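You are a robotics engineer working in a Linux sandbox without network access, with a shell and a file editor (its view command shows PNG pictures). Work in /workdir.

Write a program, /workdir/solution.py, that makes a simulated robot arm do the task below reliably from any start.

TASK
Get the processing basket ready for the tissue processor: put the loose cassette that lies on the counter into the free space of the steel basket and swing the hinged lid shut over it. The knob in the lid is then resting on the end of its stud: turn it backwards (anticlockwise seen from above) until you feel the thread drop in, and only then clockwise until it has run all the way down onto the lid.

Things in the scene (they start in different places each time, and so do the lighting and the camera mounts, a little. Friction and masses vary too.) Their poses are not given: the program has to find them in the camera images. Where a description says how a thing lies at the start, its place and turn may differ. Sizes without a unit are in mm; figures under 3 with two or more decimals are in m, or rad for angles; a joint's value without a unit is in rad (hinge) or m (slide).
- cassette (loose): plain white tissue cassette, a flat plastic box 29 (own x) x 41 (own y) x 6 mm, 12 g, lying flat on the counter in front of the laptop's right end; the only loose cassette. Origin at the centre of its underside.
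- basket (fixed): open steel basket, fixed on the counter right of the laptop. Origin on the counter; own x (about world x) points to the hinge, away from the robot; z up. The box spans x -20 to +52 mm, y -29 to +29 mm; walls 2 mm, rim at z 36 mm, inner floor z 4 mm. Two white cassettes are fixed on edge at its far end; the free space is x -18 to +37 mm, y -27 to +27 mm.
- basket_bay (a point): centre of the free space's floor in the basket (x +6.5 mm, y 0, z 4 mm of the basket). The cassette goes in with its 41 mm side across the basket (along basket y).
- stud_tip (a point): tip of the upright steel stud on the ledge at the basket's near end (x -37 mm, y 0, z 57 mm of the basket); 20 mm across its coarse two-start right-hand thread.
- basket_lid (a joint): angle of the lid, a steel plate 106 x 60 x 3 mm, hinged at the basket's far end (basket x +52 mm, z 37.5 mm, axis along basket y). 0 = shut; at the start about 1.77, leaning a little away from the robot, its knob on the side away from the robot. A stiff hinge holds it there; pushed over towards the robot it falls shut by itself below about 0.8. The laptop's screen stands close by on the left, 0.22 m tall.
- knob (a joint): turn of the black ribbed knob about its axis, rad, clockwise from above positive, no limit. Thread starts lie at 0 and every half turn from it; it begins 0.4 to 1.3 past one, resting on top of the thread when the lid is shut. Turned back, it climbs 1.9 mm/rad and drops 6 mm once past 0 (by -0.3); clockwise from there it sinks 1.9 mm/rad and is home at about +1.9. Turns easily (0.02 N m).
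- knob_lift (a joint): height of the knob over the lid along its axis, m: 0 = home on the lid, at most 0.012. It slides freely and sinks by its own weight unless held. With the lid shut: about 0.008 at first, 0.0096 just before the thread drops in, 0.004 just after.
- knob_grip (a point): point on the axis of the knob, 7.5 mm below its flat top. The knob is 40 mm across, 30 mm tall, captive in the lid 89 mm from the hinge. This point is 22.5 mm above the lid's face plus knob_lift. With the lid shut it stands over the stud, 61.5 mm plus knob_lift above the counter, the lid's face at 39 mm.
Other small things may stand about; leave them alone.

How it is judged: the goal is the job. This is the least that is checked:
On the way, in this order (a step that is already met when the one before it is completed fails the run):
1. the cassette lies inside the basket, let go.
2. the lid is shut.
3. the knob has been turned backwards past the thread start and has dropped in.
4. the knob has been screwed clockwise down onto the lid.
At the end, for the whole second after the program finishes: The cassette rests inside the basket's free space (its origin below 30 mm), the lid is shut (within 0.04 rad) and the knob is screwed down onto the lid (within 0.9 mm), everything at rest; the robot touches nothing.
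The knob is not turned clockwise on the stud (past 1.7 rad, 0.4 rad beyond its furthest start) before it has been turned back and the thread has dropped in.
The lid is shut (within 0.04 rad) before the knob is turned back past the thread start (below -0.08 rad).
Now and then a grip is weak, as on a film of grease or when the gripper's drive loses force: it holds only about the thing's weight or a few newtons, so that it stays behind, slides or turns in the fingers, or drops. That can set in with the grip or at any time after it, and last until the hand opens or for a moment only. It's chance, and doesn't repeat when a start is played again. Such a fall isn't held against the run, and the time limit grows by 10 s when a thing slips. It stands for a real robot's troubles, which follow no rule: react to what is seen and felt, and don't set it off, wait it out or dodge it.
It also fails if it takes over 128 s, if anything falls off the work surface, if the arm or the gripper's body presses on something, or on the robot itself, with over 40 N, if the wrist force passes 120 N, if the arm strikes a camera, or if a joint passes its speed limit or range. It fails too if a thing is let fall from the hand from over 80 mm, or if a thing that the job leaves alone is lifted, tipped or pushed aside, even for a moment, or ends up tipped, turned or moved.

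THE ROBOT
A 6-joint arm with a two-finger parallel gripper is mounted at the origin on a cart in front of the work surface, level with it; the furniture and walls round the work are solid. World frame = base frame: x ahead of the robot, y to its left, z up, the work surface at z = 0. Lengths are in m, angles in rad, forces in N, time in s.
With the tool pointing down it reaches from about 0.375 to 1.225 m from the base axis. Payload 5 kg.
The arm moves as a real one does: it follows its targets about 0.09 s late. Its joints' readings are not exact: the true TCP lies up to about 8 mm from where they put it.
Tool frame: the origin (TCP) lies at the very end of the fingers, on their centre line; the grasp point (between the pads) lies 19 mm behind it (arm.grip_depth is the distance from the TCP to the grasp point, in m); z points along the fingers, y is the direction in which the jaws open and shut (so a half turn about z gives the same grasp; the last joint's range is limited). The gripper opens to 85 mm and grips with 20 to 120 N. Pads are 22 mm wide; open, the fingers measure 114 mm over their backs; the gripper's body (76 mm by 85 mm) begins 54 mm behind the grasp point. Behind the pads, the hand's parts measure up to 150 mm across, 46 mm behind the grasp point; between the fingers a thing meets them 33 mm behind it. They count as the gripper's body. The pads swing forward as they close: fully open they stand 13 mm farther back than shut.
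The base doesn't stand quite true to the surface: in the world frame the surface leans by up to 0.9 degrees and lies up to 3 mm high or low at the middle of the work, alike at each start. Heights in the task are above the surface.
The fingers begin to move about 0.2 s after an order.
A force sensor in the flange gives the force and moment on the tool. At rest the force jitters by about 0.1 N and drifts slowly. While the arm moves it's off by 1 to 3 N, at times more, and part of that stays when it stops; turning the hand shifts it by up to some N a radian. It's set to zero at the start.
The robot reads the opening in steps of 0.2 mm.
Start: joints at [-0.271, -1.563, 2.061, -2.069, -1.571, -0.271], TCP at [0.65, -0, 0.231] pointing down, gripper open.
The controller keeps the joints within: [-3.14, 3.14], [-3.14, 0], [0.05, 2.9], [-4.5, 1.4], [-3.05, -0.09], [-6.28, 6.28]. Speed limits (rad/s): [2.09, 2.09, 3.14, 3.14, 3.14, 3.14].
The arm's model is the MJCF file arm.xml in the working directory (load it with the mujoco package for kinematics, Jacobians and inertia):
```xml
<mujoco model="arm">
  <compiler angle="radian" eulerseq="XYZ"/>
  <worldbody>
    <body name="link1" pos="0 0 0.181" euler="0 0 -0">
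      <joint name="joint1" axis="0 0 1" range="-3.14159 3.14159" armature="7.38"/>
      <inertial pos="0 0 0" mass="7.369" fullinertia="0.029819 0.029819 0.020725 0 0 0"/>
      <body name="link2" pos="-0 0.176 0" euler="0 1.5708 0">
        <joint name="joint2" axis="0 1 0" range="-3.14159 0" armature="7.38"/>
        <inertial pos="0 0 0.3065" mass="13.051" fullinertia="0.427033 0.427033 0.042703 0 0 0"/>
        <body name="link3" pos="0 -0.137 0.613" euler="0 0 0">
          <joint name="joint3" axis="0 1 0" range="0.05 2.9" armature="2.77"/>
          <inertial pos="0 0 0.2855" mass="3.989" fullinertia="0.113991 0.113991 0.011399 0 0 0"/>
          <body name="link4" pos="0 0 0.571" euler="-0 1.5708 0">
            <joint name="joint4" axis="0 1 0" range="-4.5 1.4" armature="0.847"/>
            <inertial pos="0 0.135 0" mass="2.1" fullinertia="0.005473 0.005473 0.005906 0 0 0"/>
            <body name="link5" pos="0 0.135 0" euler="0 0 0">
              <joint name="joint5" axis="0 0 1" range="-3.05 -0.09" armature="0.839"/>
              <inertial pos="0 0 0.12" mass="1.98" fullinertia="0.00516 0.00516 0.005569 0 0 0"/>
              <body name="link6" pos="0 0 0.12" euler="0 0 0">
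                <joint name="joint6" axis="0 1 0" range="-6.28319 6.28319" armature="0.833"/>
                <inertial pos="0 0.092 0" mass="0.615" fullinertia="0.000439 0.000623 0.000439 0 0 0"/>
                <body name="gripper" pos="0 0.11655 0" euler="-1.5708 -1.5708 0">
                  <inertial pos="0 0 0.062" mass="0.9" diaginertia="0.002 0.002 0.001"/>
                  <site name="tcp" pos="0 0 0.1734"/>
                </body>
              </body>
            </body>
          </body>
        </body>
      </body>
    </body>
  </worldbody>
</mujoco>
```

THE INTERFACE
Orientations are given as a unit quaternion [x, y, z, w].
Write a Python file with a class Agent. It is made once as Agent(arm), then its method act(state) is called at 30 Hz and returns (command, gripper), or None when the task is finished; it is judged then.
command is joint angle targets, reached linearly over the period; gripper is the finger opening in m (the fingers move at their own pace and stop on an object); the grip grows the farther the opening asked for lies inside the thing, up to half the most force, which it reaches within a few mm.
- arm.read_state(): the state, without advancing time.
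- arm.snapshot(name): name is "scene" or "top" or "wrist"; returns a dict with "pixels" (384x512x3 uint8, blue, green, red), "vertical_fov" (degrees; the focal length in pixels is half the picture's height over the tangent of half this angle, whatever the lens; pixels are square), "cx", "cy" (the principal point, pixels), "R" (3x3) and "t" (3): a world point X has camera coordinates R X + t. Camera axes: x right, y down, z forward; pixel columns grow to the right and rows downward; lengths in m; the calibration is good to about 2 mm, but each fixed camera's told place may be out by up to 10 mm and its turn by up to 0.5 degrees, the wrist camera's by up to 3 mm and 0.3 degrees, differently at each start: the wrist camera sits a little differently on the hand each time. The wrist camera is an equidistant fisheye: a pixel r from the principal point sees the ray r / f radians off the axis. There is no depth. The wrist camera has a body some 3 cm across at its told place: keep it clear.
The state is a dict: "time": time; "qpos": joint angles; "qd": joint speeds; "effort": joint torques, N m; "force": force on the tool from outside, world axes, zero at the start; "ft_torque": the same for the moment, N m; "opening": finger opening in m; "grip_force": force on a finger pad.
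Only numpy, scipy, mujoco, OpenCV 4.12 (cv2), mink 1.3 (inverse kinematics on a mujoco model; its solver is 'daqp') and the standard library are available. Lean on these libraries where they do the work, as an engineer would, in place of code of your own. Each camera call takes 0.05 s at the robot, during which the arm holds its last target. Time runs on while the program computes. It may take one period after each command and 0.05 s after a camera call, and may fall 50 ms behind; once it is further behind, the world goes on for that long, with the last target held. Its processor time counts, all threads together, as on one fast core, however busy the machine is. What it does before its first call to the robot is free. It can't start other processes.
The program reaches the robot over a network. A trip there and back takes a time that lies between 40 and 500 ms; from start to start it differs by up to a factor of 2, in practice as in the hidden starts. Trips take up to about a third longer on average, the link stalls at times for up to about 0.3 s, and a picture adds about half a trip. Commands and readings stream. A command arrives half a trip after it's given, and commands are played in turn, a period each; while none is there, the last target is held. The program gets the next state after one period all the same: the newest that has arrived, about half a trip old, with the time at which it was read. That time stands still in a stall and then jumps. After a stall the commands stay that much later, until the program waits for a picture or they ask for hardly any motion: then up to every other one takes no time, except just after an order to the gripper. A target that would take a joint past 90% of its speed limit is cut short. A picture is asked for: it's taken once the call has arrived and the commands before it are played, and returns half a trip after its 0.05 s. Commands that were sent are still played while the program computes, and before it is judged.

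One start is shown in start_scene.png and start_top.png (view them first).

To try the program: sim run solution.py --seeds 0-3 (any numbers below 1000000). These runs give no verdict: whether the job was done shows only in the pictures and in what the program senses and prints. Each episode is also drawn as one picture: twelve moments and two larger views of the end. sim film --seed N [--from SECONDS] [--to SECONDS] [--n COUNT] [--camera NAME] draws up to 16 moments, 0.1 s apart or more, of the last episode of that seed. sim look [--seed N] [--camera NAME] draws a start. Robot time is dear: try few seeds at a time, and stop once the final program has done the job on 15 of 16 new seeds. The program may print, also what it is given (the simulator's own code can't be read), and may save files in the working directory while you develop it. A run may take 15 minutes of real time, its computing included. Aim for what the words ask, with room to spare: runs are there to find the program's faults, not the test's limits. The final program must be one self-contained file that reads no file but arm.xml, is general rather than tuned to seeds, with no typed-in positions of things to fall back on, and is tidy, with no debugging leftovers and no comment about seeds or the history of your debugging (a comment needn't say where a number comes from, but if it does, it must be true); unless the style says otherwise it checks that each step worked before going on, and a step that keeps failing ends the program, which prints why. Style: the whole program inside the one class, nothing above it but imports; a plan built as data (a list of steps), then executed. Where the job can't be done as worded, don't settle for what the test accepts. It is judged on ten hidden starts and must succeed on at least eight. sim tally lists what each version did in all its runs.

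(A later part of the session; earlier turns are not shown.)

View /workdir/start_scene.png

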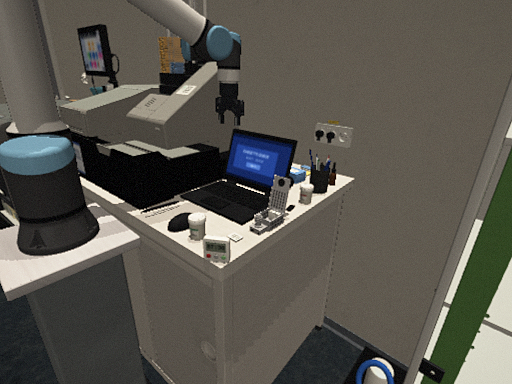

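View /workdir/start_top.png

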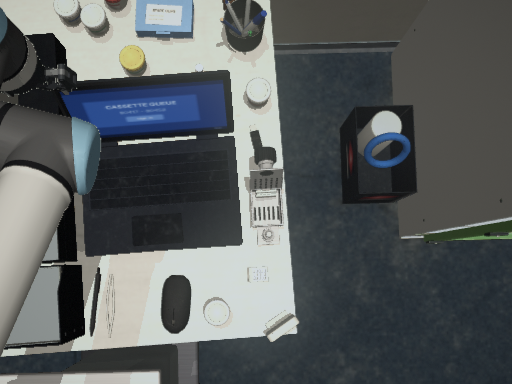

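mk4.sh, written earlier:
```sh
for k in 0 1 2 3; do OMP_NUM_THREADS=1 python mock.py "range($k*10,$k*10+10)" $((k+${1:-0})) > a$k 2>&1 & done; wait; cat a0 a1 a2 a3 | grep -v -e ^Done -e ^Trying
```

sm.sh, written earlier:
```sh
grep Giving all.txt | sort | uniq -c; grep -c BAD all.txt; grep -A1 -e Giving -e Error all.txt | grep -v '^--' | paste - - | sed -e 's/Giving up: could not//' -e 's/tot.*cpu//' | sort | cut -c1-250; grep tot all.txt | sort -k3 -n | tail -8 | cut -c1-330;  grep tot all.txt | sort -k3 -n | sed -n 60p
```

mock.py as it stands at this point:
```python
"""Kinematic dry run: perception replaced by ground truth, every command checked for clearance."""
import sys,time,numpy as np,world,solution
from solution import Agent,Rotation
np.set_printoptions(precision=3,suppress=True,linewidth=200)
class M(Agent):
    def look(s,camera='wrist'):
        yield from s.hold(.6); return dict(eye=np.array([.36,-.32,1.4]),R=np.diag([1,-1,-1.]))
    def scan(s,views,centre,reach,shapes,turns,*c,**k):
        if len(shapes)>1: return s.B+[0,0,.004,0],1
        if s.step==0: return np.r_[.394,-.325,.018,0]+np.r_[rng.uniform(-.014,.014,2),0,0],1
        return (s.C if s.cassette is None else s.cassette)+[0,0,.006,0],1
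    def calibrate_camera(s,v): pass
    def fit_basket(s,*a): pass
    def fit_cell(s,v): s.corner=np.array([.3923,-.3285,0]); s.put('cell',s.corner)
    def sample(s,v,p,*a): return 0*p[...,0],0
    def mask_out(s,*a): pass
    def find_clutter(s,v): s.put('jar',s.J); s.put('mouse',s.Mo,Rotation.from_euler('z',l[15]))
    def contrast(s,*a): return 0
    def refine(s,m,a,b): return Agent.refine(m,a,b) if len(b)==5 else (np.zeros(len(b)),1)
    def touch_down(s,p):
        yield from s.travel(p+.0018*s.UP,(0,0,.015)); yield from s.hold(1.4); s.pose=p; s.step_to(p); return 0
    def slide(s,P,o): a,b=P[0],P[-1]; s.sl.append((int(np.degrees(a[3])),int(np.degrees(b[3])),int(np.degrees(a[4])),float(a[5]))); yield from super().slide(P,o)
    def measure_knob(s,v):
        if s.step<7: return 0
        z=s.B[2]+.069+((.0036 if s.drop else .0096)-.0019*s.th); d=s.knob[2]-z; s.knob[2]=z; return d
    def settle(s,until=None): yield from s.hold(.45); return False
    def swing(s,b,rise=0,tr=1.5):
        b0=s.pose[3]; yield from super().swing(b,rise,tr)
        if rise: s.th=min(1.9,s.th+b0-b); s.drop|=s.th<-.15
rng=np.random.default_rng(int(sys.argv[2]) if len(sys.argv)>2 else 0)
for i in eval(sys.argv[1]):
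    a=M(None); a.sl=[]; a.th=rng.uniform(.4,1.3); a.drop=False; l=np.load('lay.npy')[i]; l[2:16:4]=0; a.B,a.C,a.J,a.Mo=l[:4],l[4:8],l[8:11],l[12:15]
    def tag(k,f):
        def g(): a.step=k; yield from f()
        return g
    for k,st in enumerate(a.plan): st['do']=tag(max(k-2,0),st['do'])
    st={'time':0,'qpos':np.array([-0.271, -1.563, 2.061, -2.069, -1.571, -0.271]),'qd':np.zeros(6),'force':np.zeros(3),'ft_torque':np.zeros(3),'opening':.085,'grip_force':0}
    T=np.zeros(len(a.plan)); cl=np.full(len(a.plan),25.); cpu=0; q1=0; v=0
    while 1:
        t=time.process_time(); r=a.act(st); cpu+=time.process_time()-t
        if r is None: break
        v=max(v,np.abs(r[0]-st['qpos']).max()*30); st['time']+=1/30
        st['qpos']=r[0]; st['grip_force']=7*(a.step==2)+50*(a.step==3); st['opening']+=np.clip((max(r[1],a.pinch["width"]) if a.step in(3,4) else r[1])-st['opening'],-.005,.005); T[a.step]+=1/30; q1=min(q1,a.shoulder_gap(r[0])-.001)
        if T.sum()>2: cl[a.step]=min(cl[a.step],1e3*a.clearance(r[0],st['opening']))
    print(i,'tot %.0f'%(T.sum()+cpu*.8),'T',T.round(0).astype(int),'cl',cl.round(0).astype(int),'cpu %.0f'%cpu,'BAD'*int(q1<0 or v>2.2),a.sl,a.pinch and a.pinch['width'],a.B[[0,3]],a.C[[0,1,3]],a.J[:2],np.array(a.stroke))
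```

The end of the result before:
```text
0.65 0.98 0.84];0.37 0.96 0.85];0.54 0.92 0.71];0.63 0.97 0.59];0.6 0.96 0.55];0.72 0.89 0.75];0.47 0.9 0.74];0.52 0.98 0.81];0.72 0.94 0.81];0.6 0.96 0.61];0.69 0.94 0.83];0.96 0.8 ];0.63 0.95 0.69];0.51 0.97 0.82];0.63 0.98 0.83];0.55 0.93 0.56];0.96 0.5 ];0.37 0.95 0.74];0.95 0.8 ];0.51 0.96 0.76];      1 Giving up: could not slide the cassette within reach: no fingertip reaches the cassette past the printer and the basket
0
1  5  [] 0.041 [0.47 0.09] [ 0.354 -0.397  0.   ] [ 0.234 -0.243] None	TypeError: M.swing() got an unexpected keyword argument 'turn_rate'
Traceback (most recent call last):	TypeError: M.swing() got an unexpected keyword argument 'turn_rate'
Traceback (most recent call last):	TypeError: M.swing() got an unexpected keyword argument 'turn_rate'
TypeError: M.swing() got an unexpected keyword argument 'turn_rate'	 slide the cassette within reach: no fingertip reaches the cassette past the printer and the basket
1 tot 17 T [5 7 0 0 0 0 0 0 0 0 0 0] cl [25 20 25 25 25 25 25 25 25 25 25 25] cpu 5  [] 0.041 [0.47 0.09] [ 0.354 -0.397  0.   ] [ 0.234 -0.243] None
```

```bash
cd /workdir && sed -i 's/rise=0,tr=1.5/rise=0,turn_rate=1.5/; s/swing(b,rise,tr)/swing(b,rise,turn_rate)/' mock.py; bash mk4.sh > all.txt; bash sm.sh
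```

```text
      6 Giving up: could not slide the cassette within reach: no fingertip reaches the cassette past the printer and the basket
      2 Giving up: could not slide the cassette within reach: no pinch has room both on the counter and over the basket
0
 slide the cassette within reach: no fingertip reaches the cassette past the printer and the basket	1  5  [] 0.041 [0.47 0.09] [ 0.354 -0.397  0.   ] [ 0.234 -0.243] None
 slide the cassette within reach: no fingertip reaches the cassette past the printer and the basket	53  2  [] 0.041 [0.435 0.06 ] [ 0.327 -0.398  0.1  ] [ 0.282 -0.274] None
 slide the cassette within reach: no fingertip reaches the cassette past the printer and the basket	64  5  [] 0.041 [ 0.502 -0.06 ] [ 0.326 -0.387  2.4  ] [ 0.254 -0.282] None
 slide the cassette within reach: no fingertip reaches the cassette past the printer and the basket	71  3  [] 0.041 [0.452 0.03 ] [ 0.312 -0.385  0.   ] [ 0.236 -0.258] None
 slide the cassette within reach: no fingertip reaches the cassette past the printer and the basket	79  7  [] 0.029 [ 0.5  -0.06] [ 0.331 -0.364  0.4  ] [ 0.266 -0.226] None
 slide the cassette within reach: no fingertip reaches the cassette past the printer and the basket	83  4  [] 0.041 [ 0.457 -0.03 ] [ 0.309 -0.375  2.6  ] [ 0.283 -0.275] None
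 slide the cassette within reach: no pinch has room both on the counter and over the basket	10  8  [] 0.029 [ 0.502 -0.09 ] [ 0.316 -0.317  2.2  ] [ 0.371 -0.383] None
 slide the cassette within reach: no pinch has room both on the counter and over the basket	105  5  [] 0.041 [ 0.479 -0.03 ] [ 0.368 -0.378  1.1  ] [ 0.298 -0.297] None
3 tot 87 T [ 5  3 15  4  4  6  3 12 30  1  0  0] cl [ 25  25   5  12   4 -13   5  -2  -2   5  25  25] cpu 4  [(42, 14, 49, 0.0), (42, 14, 43, 0.0), (42, 11, 43, 0.0)] 0.041 [0.44 0.03] [ 0.327 -0.29   0.3  ] [ 0.236 -0.265] [0.8  1.16 1.06]
116 tot 91 T [ 5  2 17  4  4  6  3 18 27  1  0  0] cl [ 25  18   3  11   4 -13   5  -2  -2   4  25  25] cpu 5  [(48, 21, 71, 0.15), (42, 11, 53, 0.0), (42, 11, 38, 0.0)] 0.041 [0.447 0.09 ] [ 0.338 -0.381  0.   ] [ 0.233 -0.246] [0.79 1.19 1.02]
76 tot 91 T [ 5  3 18  4  4  5  3 18 27  1  0  0] cl [ 25  17   3   9   4 -14   5  -2  -2   5  25  25] cpu 4  [(48, 25, 66, 0.15), (45, 8, 57, 0.0), (45, 8, 34, 0.0)] 0.029 [0.461 0.03 ] [ 0.353 -0.385  1.6  ] [ 0.272 -0.248] [0.85 1.27 1.  ]
8 tot 92 T [ 5  2 11  4  5  6  3 18 34  1  0  0] cl [ 25  25   7   9   4 -14   5  -2  -2   4  25  25] cpu 3  [(42, 14, 68, 0.0), (38, 14, 42, 0.0)] 0.041 [0.418 0.06 ] [ 0.316 -0.345  2.98 ] [ 0.253 -0.242] [0.76 1.06 1.14]
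48 tot 94 T [ 5  3 12  4  4  6  3 16 37  1  0  0] cl [ 25  25   9  10   4 -14   5  -2  -2   5  25  25] cpu 4  [(35, 52, 69, 0.0), (8, 42, 54, 0.0)] 0.041 [0.395 0.03 ] [ 0.277 -0.328  1.1  ] [ 0.237 -0.264] [0.76 0.96 1.26]
86 tot 94 T [ 5  2 28  4  4  5  3 12 26  1  0  0] cl [ 25  25   9   6   4 -13   5  -2  -2   4  25  25] cpu 5  [(42, 28, 66, 0.0), (42, 28, 55, 0.0), (42, 28, 55, 0.0), (42, 28, 55, 0.0), (42, 28, 55, 0.0), (42, 28, 55, 0.0)] 0.029 [0.478 0.   ] [ 0.308 -0.334  2.1  ] [ 0. -1.] [0.81 1.21 0.92]
87 tot 105 T [ 5  2  5  4  4  6  3 24 48  1  0  0] cl [ 25  23  12   7   4 -14   3  -2  -2   5  25  25] cpu 3  [(42, 11, 46, 0.0)] 0.041 [0.39 0.03] [ 0.339 -0.287  2.6  ] [ 0.246 -0.276] [0.76 0.94 1.3 ]
26 tot 108 T [ 5  3 21  4  5  6  3 18 39  1  0  0] cl [ 25  25   3   8   4 -14   5  -2  -2   4  25  25] cpu 4  [(42, 25, 72, 0.15), (38, 14, 59, 0.0), (42, 14, 43, 0.0), (35, 8, 44, 0.0)] 0.041 [0.407 0.03 ] [ 0.299 -0.365  0.12 ] [ 0.259 -0.247] [0.76 1.   1.2 ]
111 tot 73 T [ 5  3  6  4  4  6  3 12 27  1  0  0] cl [ 25  25  11   6   4 -13   4  -2  -2   5  25  25] cpu 3  [(35, 52, 67, 0.0)] 0.041 [0.445 0.03 ] [ 0.293 -0.331  1.5  ] [ 0.228 -0.24 ] [0.83 1.19 1.06]
```

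```bash
cd /workdir && sim run solution.py --seeds 300-303
```

```text
seed 300: ran (17.16 s, 4.41 s of it while the program computed)
  peaks (forces smoothed over 0.04 s; joint_speed as a share of its limit): {'wrist_N': 1.79, 'joint_speed': 0.47}
  printed:
    Trying again to slide the cassette within reach: no fingertip reaches the cassette past the printer and the basket
    Trying again to slide the cassette within reach: no fingertip reaches the cassette past the printer and the basket
    Giving up: could not slide the cassette within reach: no fingertip reaches the cassette past the printer and the basket
seed 301: ran (72.73 s, 4.62 s of it while the program computed)
  peaks (forces smoothed over 0.04 s; joint_speed as a share of its limit): {'wrist_N': 18.65, 'joint_speed': 0.63}
  printed:
    Done: cassette in the basket, lid shut, knob screwed down
seed 302: ran (71.48 s, 5.67 s of it while the program computed)
  peaks (forces smoothed over 0.04 s; joint_speed as a share of its limit): {'wrist_N': 16.99, 'joint_speed': 0.64}
  printed:
    Done: cassette in the basket, lid shut, knob screwed down
seed 303: ran (80.42 s, 5.78 s of it while the program computed)
  peaks (forces smoothed over 0.04 s; joint_speed as a share of its limit): {'wrist_N': 22.36, 'joint_speed': 0.62}
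  printed:
    Done: cassette in the basket, lid shut, knob screwed down
seed 300 drawn, picture: /workdir/pics/film_47_300.png
seed 301 drawn, picture: /workdir/pics/film_47_301.png
seed 302 drawn, picture: /workdir/pics/film_47_302.png
seed 303 drawn, picture: /workdir/pics/film_47_303.png
4 run
```

View /workdir/pics/film_47_300.png

View /workdir/pics/film_47_303.png

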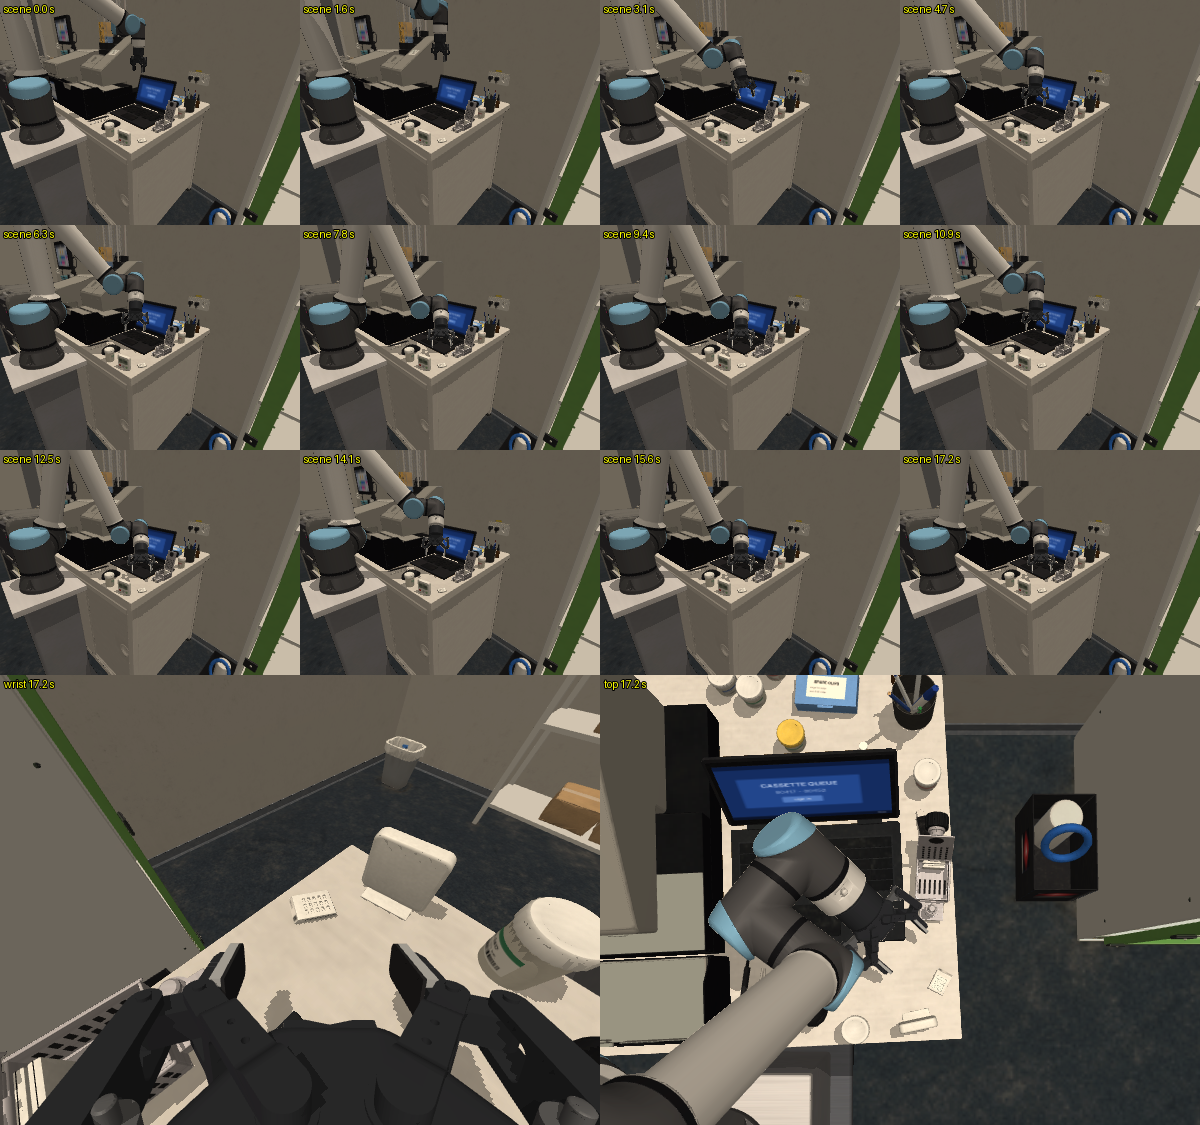

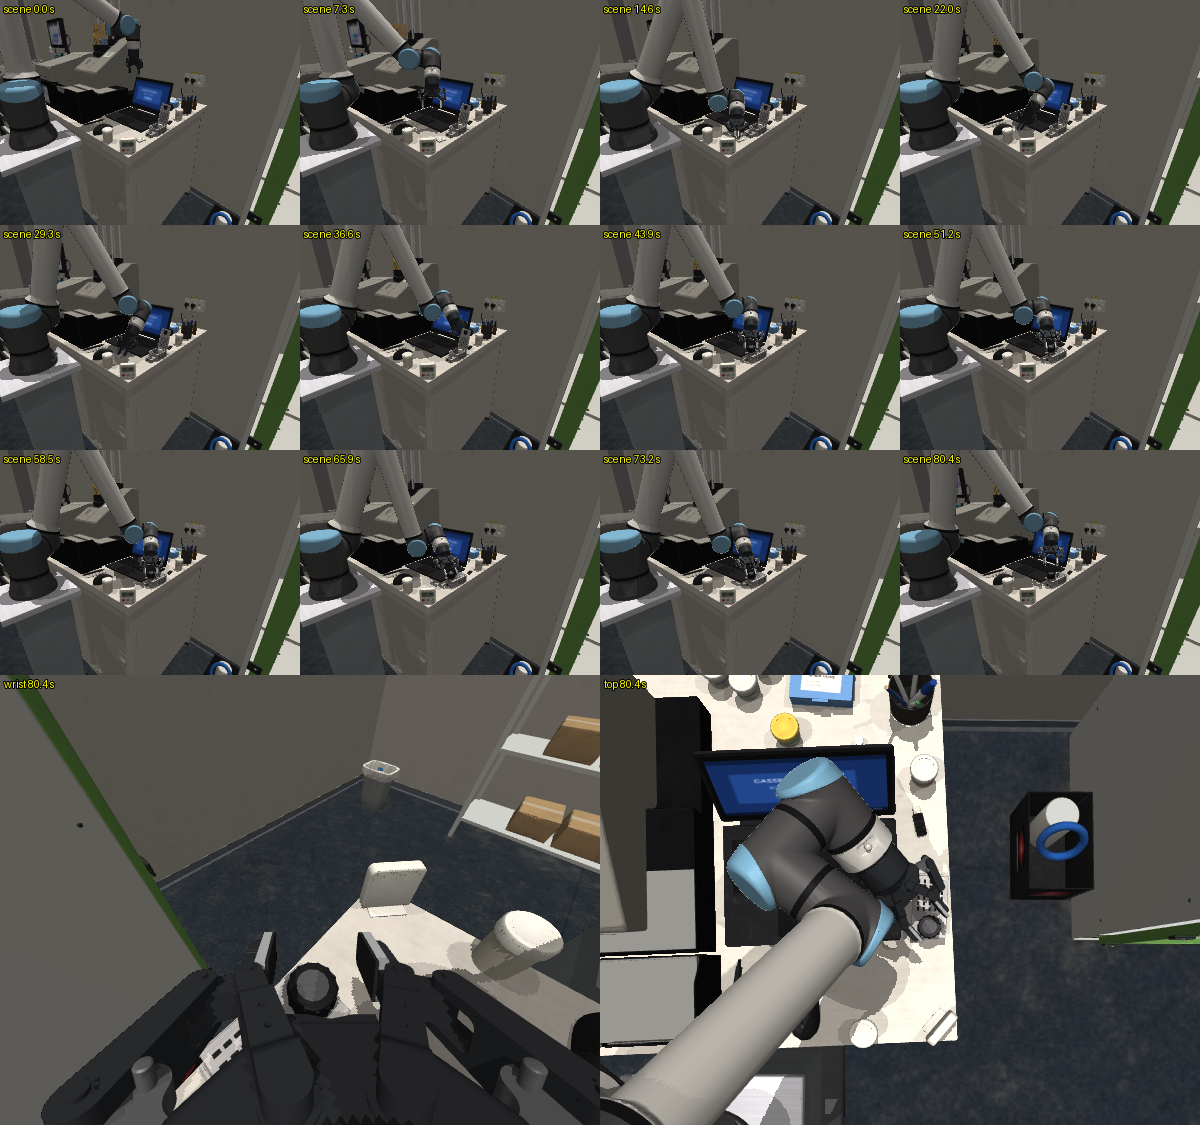

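```bash
cd /workdir && cat world.py | head -60; tail -40 e5.py; echo ----; tail -40 probe2.py; echo ---; tail -40 e3.py
```

```bash
cd /workdir && python - <<'E'
import cv2,numpy as np
g=lambda im:np.uint8(255*(im/255.)**.5)
a=g(cv2.imread('start_top.png'))[140:384,0:300]; b=g(cv2.imread('start_scene.png'))[60:304,0:300]
cv2.imwrite('m.png',cv2.resize(np.hstack([a,b]),None,fx=3.2,fy=3.2,interpolation=cv2.INTER_CUBIC))
E
```

View /workdir/m.png

```text
import numpy as np, mujoco, mink, time
from scipy.spatial.transform import Rotation as Rot
G=mujoco.mjtGeom
Q1=-.650
def att(az,tilt,roll=0): return Rot.from_euler('ZYZ',[az,tilt,np.pi+roll]).as_matrix()@np.diag([1,-1,-1.])
def least(p,az,L=.28995):
    n=Q1+np.pi/2; return np.arcsin(np.clip((.174-p[0]*np.cos(n)-p[1]*np.sin(n))/L/np.cos(az-n),0,1))
class W:
    def __init__(s):
        sp=mujoco.MjSpec.from_file('arm.xml'); s.c=mink.Configuration(sp.compile()); s.t=mink.FrameTask('tcp','site',1.,1.)
        def cyl(b,n,a,c,r,**k): b.add_geom(name=n,type=G.mjGEOM_CYLINDER,fromto=np.r_[a,c]/1e3,size=[r/1e3,0,0],**k)
        def hull(b,n,v,**k): sp.add_mesh(name=n,uservert=np.ravel(v)/1e3); b.add_geom(name=n,type=G.mjGEOM_MESH,meshname=n,**k)
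        def box(x,y,z): return [(a,b,c) for a in x for b in y for c in z]
        R=dict(contype=1,conaffinity=0); T=dict(contype=2,conaffinity=0); B=sp.body
        cyl(B('link3'),'fore',(0,0,0),(0,0,571),46,**R); cyl(B('link4'),'w1',(0,-57,0),(0,135,0),47,**R)
        cyl(B('link5'),'w2',(0,0,-56),(0,0,120),47,**R); cyl(B('link5'),'w3',(0,-56,120),(0,117,120),47,**R)
        g=B('gripper'); a=np.linspace(0,6.283,17)[:-1]
        hull(g,'body',[(38*np.cos(t),38*np.sin(t),z) for t in a for z in(0,45)]+box((-21,21),(-43,43),(60,72))+box((-15,15),(-20,20),(100,)),**R)
        hull(g,'cam',box((54,90),(-26,10),(12,48)),**R)
        for k in (1,-1):
            def link(par,y,z):
                b=par.add_body(pos=[0,k*y/1e3,z/1e3]); b.add_joint(axis=[k,0,0]); return b
            def pl(b,n,pts,kk): hull(b,n+str(k),[(e*x,k*y,z) for x,y,z in pts for e in(1,-1)],**kk)
            o=link(g,30.6,65.7); pl(o,'outer',[(14,0,-6),(14,33,-11),(14,38,-6),(14,44,45),(14,38,50),(14,31,45)],R)
            i=link(g,13.2,71.7); pl(i,'inner',[(20,-6,3),(20,5,-5),(15,43,43),(15,34,50)],R)
            f=link(i,37,44); pl(f,'heel',[(13,-6,0),(13,22,-11),(13,23,-3),(7.5,7,33),(7.5,5,39),(7.5,0,39)],T); pl(f,'pad',[(11,y,z) for y in(-7.5,.5) for z in(7,44.5)],T)
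        E=dict(contype=0,conaffinity=3,margin=.03)
        def mb(n): return sp.worldbody.add_body(name=n,mocap=True)
        b=mb('room')
        hull(b,'counter',box((200,1000),(-430,600),(-50,0)),**{**E,'conaffinity':1})
        hull(b,'laptop',[(x,y,z) for x,y in((394,-325),(380,-26),(603,-315),(588,-16)) for z in(0,19)],**E)
        hull(b,'screen',[(x+d,y,z) for x,y,z in((605,-315,15),(590,-15,15),(672,-313,225),(657,-10,225)) for d in(0,12)],**E)
        hull(b,'tray',[(x,y+d,h) for x,y,z in((222,-18,191),(316,-14,191),(365,-11,191)) for d in(0,160) for h in(0,z)],**E)
        hull(b,'printer',box((368,760),(-5,300),(0,158)),**E); hull(b,'hood',box((385,590),(55,300),(158,330)),**E)
        b=mb('basket'); hull(b,'box',box((-20,52),(-29,29),(0,36)),**E); hull(b,'ledge',box((-56,-20),(-22,22),(0,24)),**E); cyl(b,'stud',(-37,0,0),(-37,0,57),10,**E)
        b=mb('lid'); hull(b,'plate',box((-106,0),(-30,30),(-1.5,1.5)),**E); cyl(b,'knob',(-89,0,0),(-89,0,43),20,**E)
        cyl(mb('jar'),'jar',(0,0,0),(0,0,59),25,**E); hull(mb('mouse'),'mouse',[(55*np.cos(t)*k,30*np.sin(t)*k,z) for t in a for k,z in((1,0),(1,20),(.6,36))],**E)
        s.m=sp.compile(); s.d=mujoco.MjData(s.m)
        s.scene((.485,-.378,0),(.235,-.265),(.27,-.157))
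    def put(s,n,p,R=Rot.identity()):
        i=s.m.body(n).mocapid[0]; s.d.mocap_pos[i]=p; s.d.mocap_quat[i]=R.as_quat(scalar_first=True)
    def scene(s,b,jar,mouse,lid=1.77):
        R=Rot.from_euler('z',b[2]); s.put('basket',(*b[:2],0),R); s.put('lid',np.r_[b[:2],0]+R.apply([.052,0,.0375]),R*Rot.from_euler('y',lid)); s.put('jar',(*jar,0)); s.put('mouse',(*mouse,0))
    def ik(s,p,R,q=(-.65,-1.3,2.4,-2.4,-2.5,1.7)):
        s.c.update(np.array(q)); s.t.set_target(mink.SE3.from_rotation_and_translation(mink.SO3.from_matrix(R),np.array(p,float)))
        for i in range(30):
            v=mink.solve_ik(s.c,[s.t],1.,'daqp',1e-6); s.c.integrate_inplace(v*min(1,.5/np.abs(v).max()),1.)
            if np.abs(v).max()<1e-4: return s.c.q.copy()
    def clear(s,q,op=.05):
        if q is None: return (-1,'ik','')
        th=.699-np.arcsin((op/2-.0057)/.0575); s.d.qpos[:]=np.r_[q,[th,th,-th]*2]; mujoco.mj_kinematics(s.m,s.d); mujoco.mj_collision(s.m,s.d)
        if not s.d.ncon: return (.03,'','')
        c=s.d.contact[int(np.argmin(s.d.contact.dist))]; return round(c.dist,4),s.m.geom(c.geom1).name,s.m.geom(c.geom2).name
C=[(95,250),(161,227),(112,245),(88,240),(125,247),(118,246),(112,252),(141,236),(127,249),(152,219),(107,248),(124,262),(109,250),(150,235),(108,255),(95,249),(143,233),(142,236),(132,252),(115,253),(137,243),(93,236),(103,238),(143,229),(128,259),(147,226),(141,261),(147,233),(104,254),(123,259),(144,244),(134,266),(128,236),(104,234),(98,242),(120,274),(135,236),(152,215),(121,261),(131,247)]
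S=[(151,163),(148,172),(149,180),(151,189),(148,149),(147,153),(147,166),(149,168),(153,204),(151,155),(150,147),(151,188),(146,202),(141,153),(150,154),(138,153),(151,166),(152,155),(147,174),(146,169),(150,182),(143,158),(150,178),(147,160),(148,178),(155,186),(153,214),(147,158),(142,154),(147,190),(148,161),(151,152),(147,186),(147,175),(146,195),(151,176),(148,186),(151,161),(150,172),(145,166)]
J=[(74,308),(57,308),(67,308),(73,306),(56,282),(65,310),(81,291),(70,299),(57,292),(92,286),(151,211),(56,306),(59,306),(55,276),(63,308),(60,290),(55,305),(70,310),(92,298),(63,280),(64,312),(66,290),(89,296),(86,293),(61,299),(86,278),(59,290),(61,304),(70,310),(72,294),(69,293),(75,272),(61,307),(64,307),(64,289),(59,309),(54,301),(68,303),(45,289),(54,304)]
def wp(c): return np.array([.69-.0015*c[1],-.153-.0015*c[0]])
if __name__=='__main__':
    import glob
    w=W(); L=np.loadtxt(sorted(glob.glob('data/e3*txt'))[0])
        R=Rot.from_euler('ZYZ',[p[3],p[4],180+p[5]],degrees=True).as_matrix()@np.diag([1,-1,-1.])
        s.task.set_target(mink.SE3.from_rotation_and_translation(mink.SO3.from_matrix(R),p[:3]))
        for i in range(3): s.c.integrate_inplace(mink.solve_ik(s.c,[s.task],1.,'daqp',1e-9),1.)
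        s.p=p; return s.c.q.copy(), s.grip
    def wait(s,T):
        for i in range(int(T*30)): yield s.ik(s.p)
    def move(s,p,T,w=.3):
        a=s.p.copy(); p=np.array(p,float); n=int(T*30)
        for i in range(1,n+1):
            u=i/n; yield s.ik(a+(p-a)*(10*u**3-15*u**4+6*u**5))
        yield from s.wait(w)
    def touch(s,v=.003,thr=.25,dmax=.015):
        yield from s.wait(.5); m=s.st['ft_torque'].copy()
        for i in range(int(dmax/v*30)):
            yield s.ik(s.p-[0,0,v/30,0,0,0])
            if np.linalg.norm(s.st['ft_torque']-m)>thr: break
        print('touch',s.p); yield from s.wait(.6)
    def run(s):
        s.c.update(s.st['qpos']); s.p=np.array([.65,0,.2313,180,0,0])
        s.snap('top')
        yield from s.move([.62,-.04,.31,180,0,0],.8,0)
        yield from s.move([.48,-.22,.30,55,25,0],2.)
        yield from s.exp()
    def jm(s,b,T):
        a=s.q.copy(); n=int(T*30)
        for i in range(1,n+25):
            u=min(1,i/n); s.q=a+(b-a)*(10*u**3-15*u**4+6*u**5); yield s.q,s.grip
    def exp(s):
        yield from s.move([.55,-.35,.45,50,50,0],2.); s.q=s.c.q.copy(); q1=-.626
        for q2 in (-.92,-1.05,-1.18,-1.31,-1.44):
            yield from s.jm(np.array([q1,q2,.6-q2,-3.3,-2.8,1.6]),2.5 if q2==-.92 else 1)
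            e0=s.st['effort'][0]; hit=None
            for i in range(500):
                s.q=s.q-[.0011/30,0,0,0,0,0]; yield s.q,s.grip
                if s.st['effort'][0]<e0-.35: hit=s.st['qpos'][0]; break
            q1=s.q[0]+.0012; s.q=s.q+[.0006,0,0,0,0,0]; e=[]
            for r in s.jm(np.r_[q1,s.q[1:]],.2): e.append(s.st['effort'][0]-e0); yield r
            print(q2,hit,min(e))
            if hit is None: return
NAME='e5'
----
from scipy.spatial.transform import Rotation as Rot
VIEWS=[([.56,-.12,.31,90,0],2.2,.085),([.45,-.10,.30,90,0],1,.085),([.40,-.12,.30,50,12],1,.085),([.46,-.30,.22,60,35],1.5,.085),([.44,-.335,.13,75,48],1.2,.085),([.42,-.335,.14,40,48],1.2,.085),([.36,-.27,.12,45,45],1.2,.085),([.35,-.28,.07,45,50],1,.05),([.35,-.28,.07,45,50],.8,.0),([.46,-.30,.22,60,35],1.5,.0)]
class Agent:
    def __init__(s, arm):
        s.arm=arm; s.m=mujoco.MjModel.from_xml_path('arm.xml'); s.c=mink.Configuration(s.m)
        s.task=mink.FrameTask('tcp','site',1.,1.); s.g=s.run(); s.grip=.085; s.log=[]; s.id='%d'%(time.time()*1000%1e9)
    def act(s, st):
        s.st=st; r=next(s.g,None)
        if r is not None:
            with open('data/l2_%s.txt'%s.id,'a') as f: print(st['time'],*st['qpos'],*st['effort'],*st['force'],*st['ft_torque'],st['opening'],*r[0],r[1],file=f)
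        return r
    def ik(s,p):
        R=Rot.from_euler('ZYZ',[p[3],p[4],180],degrees=True).as_matrix()@np.diag([1,-1,-1.])
        s.task.set_target(mink.SE3.from_rotation_and_translation(mink.SO3.from_matrix(R),p[:3]))
        for i in range(3): s.c.integrate_inplace(mink.solve_ik(s.c,[s.task],1.,'daqp',1e-9),1.)
        s.p=p; return s.c.q.copy(), s.grip
    def move(s,p,T):
        a=s.p.copy(); p=np.array(p,float); n=int(T*30)
        for i in range(1,n+1):
            u=i/n; yield s.ik(a+(p-a)*(10*u**3-15*u**4+6*u**5))
        for i in range(9): yield s.ik(p)
    def run(s):
        s.c.update(s.st['qpos']); s.p=np.array([.65,0,.2313,180,0])
        d={'top':s.arm.snapshot('top'),'scene':s.arm.snapshot('scene'),'w':[]}
        yield from s.move([.62,-.03,.31,180,0],1.)
        for p,T,s.grip in VIEWS:
            yield from s.move(p,T)
            w=s.arm.snapshot('wrist'); w['p']=p; w['st']=s.arm.read_state(); d['w'].append(w)
            if p[2]<.1: w['top']=s.arm.snapshot('top'); w['scene']=s.arm.snapshot('scene')
        pickle.dump(d,open('data/p2_%s.pkl'%s.id,'wb'))
        yield from s.move([.40,-.335,.10,50,47],1.5)
        q=s.c.q.copy(); e=[]
        while q[0]>-.80:
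            q=q-[(.04 if q[0]>-.66 else .006)/30,0,0,0,0,0]; yield q,s.grip
            if q[0]<-.665:
                e.append(s.st['effort'][0])
                if len(e)>12 and np.mean(e[-2:])<np.median(e)-2.: break
        print('stopped',q,s.st['qpos'],np.round(e[-20:],2))
        for i in range(30):
            q=q+[.001,0,0,0,0,0]; yield q,s.grip
---
        return r
    def snap(s,n='wrist'):
        w=s.arm.snapshot(n); w['p']=s.p; w['st']=s.arm.read_state(); w['name']=n; s.pics.append(w); pickle.dump(s.pics,open('data/%s.pkl'%s.id,'wb'))
    def ik(s,p):
        R=Rot.from_euler('ZYZ',[p[3],p[4],180+p[5]],degrees=True).as_matrix()@np.diag([1,-1,-1.])
        s.task.set_target(mink.SE3.from_rotation_and_translation(mink.SO3.from_matrix(R),p[:3]))
        for i in range(3): s.c.integrate_inplace(mink.solve_ik(s.c,[s.task],1.,'daqp',1e-9),1.)
        s.p=p; return s.c.q.copy(), s.grip
    def wait(s,T):
        for i in range(int(T*30)): yield s.ik(s.p)
    def move(s,p,T,w=.3):
        a=s.p.copy(); p=np.array(p,float); n=int(T*30)
        for i in range(1,n+1):
            u=i/n; yield s.ik(a+(p-a)*(10*u**3-15*u**4+6*u**5))
        yield from s.wait(w)
    def touch(s,v=.003,thr=.25,dmax=.015):
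        yield from s.wait(.5); m=s.st['ft_torque'].copy()
        for i in range(int(dmax/v*30)):
            yield s.ik(s.p-[0,0,v/30,0,0,0])
            if np.linalg.norm(s.st['ft_torque']-m)>thr: break
        print('touch',s.p); yield from s.wait(.6)
    def run(s):
        s.c.update(s.st['qpos']); s.p=np.array([.65,0,.2313,180,0,0])
        s.snap('top')
        yield from s.move([.62,-.04,.31,180,0,0],.8,0)
        yield from s.move([.48,-.22,.30,55,25,0],2.)
        yield from s.exp()
    def exp(s):
        yield from s.move([.37,-.35,.9,40,90,0],3.)
        for s.grip in (.085,.045,0):
            yield from s.wait(.8); s.snap('top')
        yield from s.move([.37,-.35,.9,40,90,90],1.5); s.snap('top')
        yield from s.move([.40,-.30,.25,50,45,0],3.)
        yield from s.move([.319,-.297,.024,50,55,0],2.); s.snap(); s.tag=1
        yield from s.touch(); s.snap(); s.tag=2
        yield from s.move(s.p+[.012,.016,0,0,0,0],2.); s.snap(); s.tag=3
        yield from s.move(s.p+[0,0,0,-15,0,0],1.5); s.snap(); s.tag=4
        z=s.p[2]
        yield from s.move(s.p+[0,0,.03,0,0,0],1.); s.grip=.06; yield from s.wait(.8); s.snap()
NAME='e3'
```

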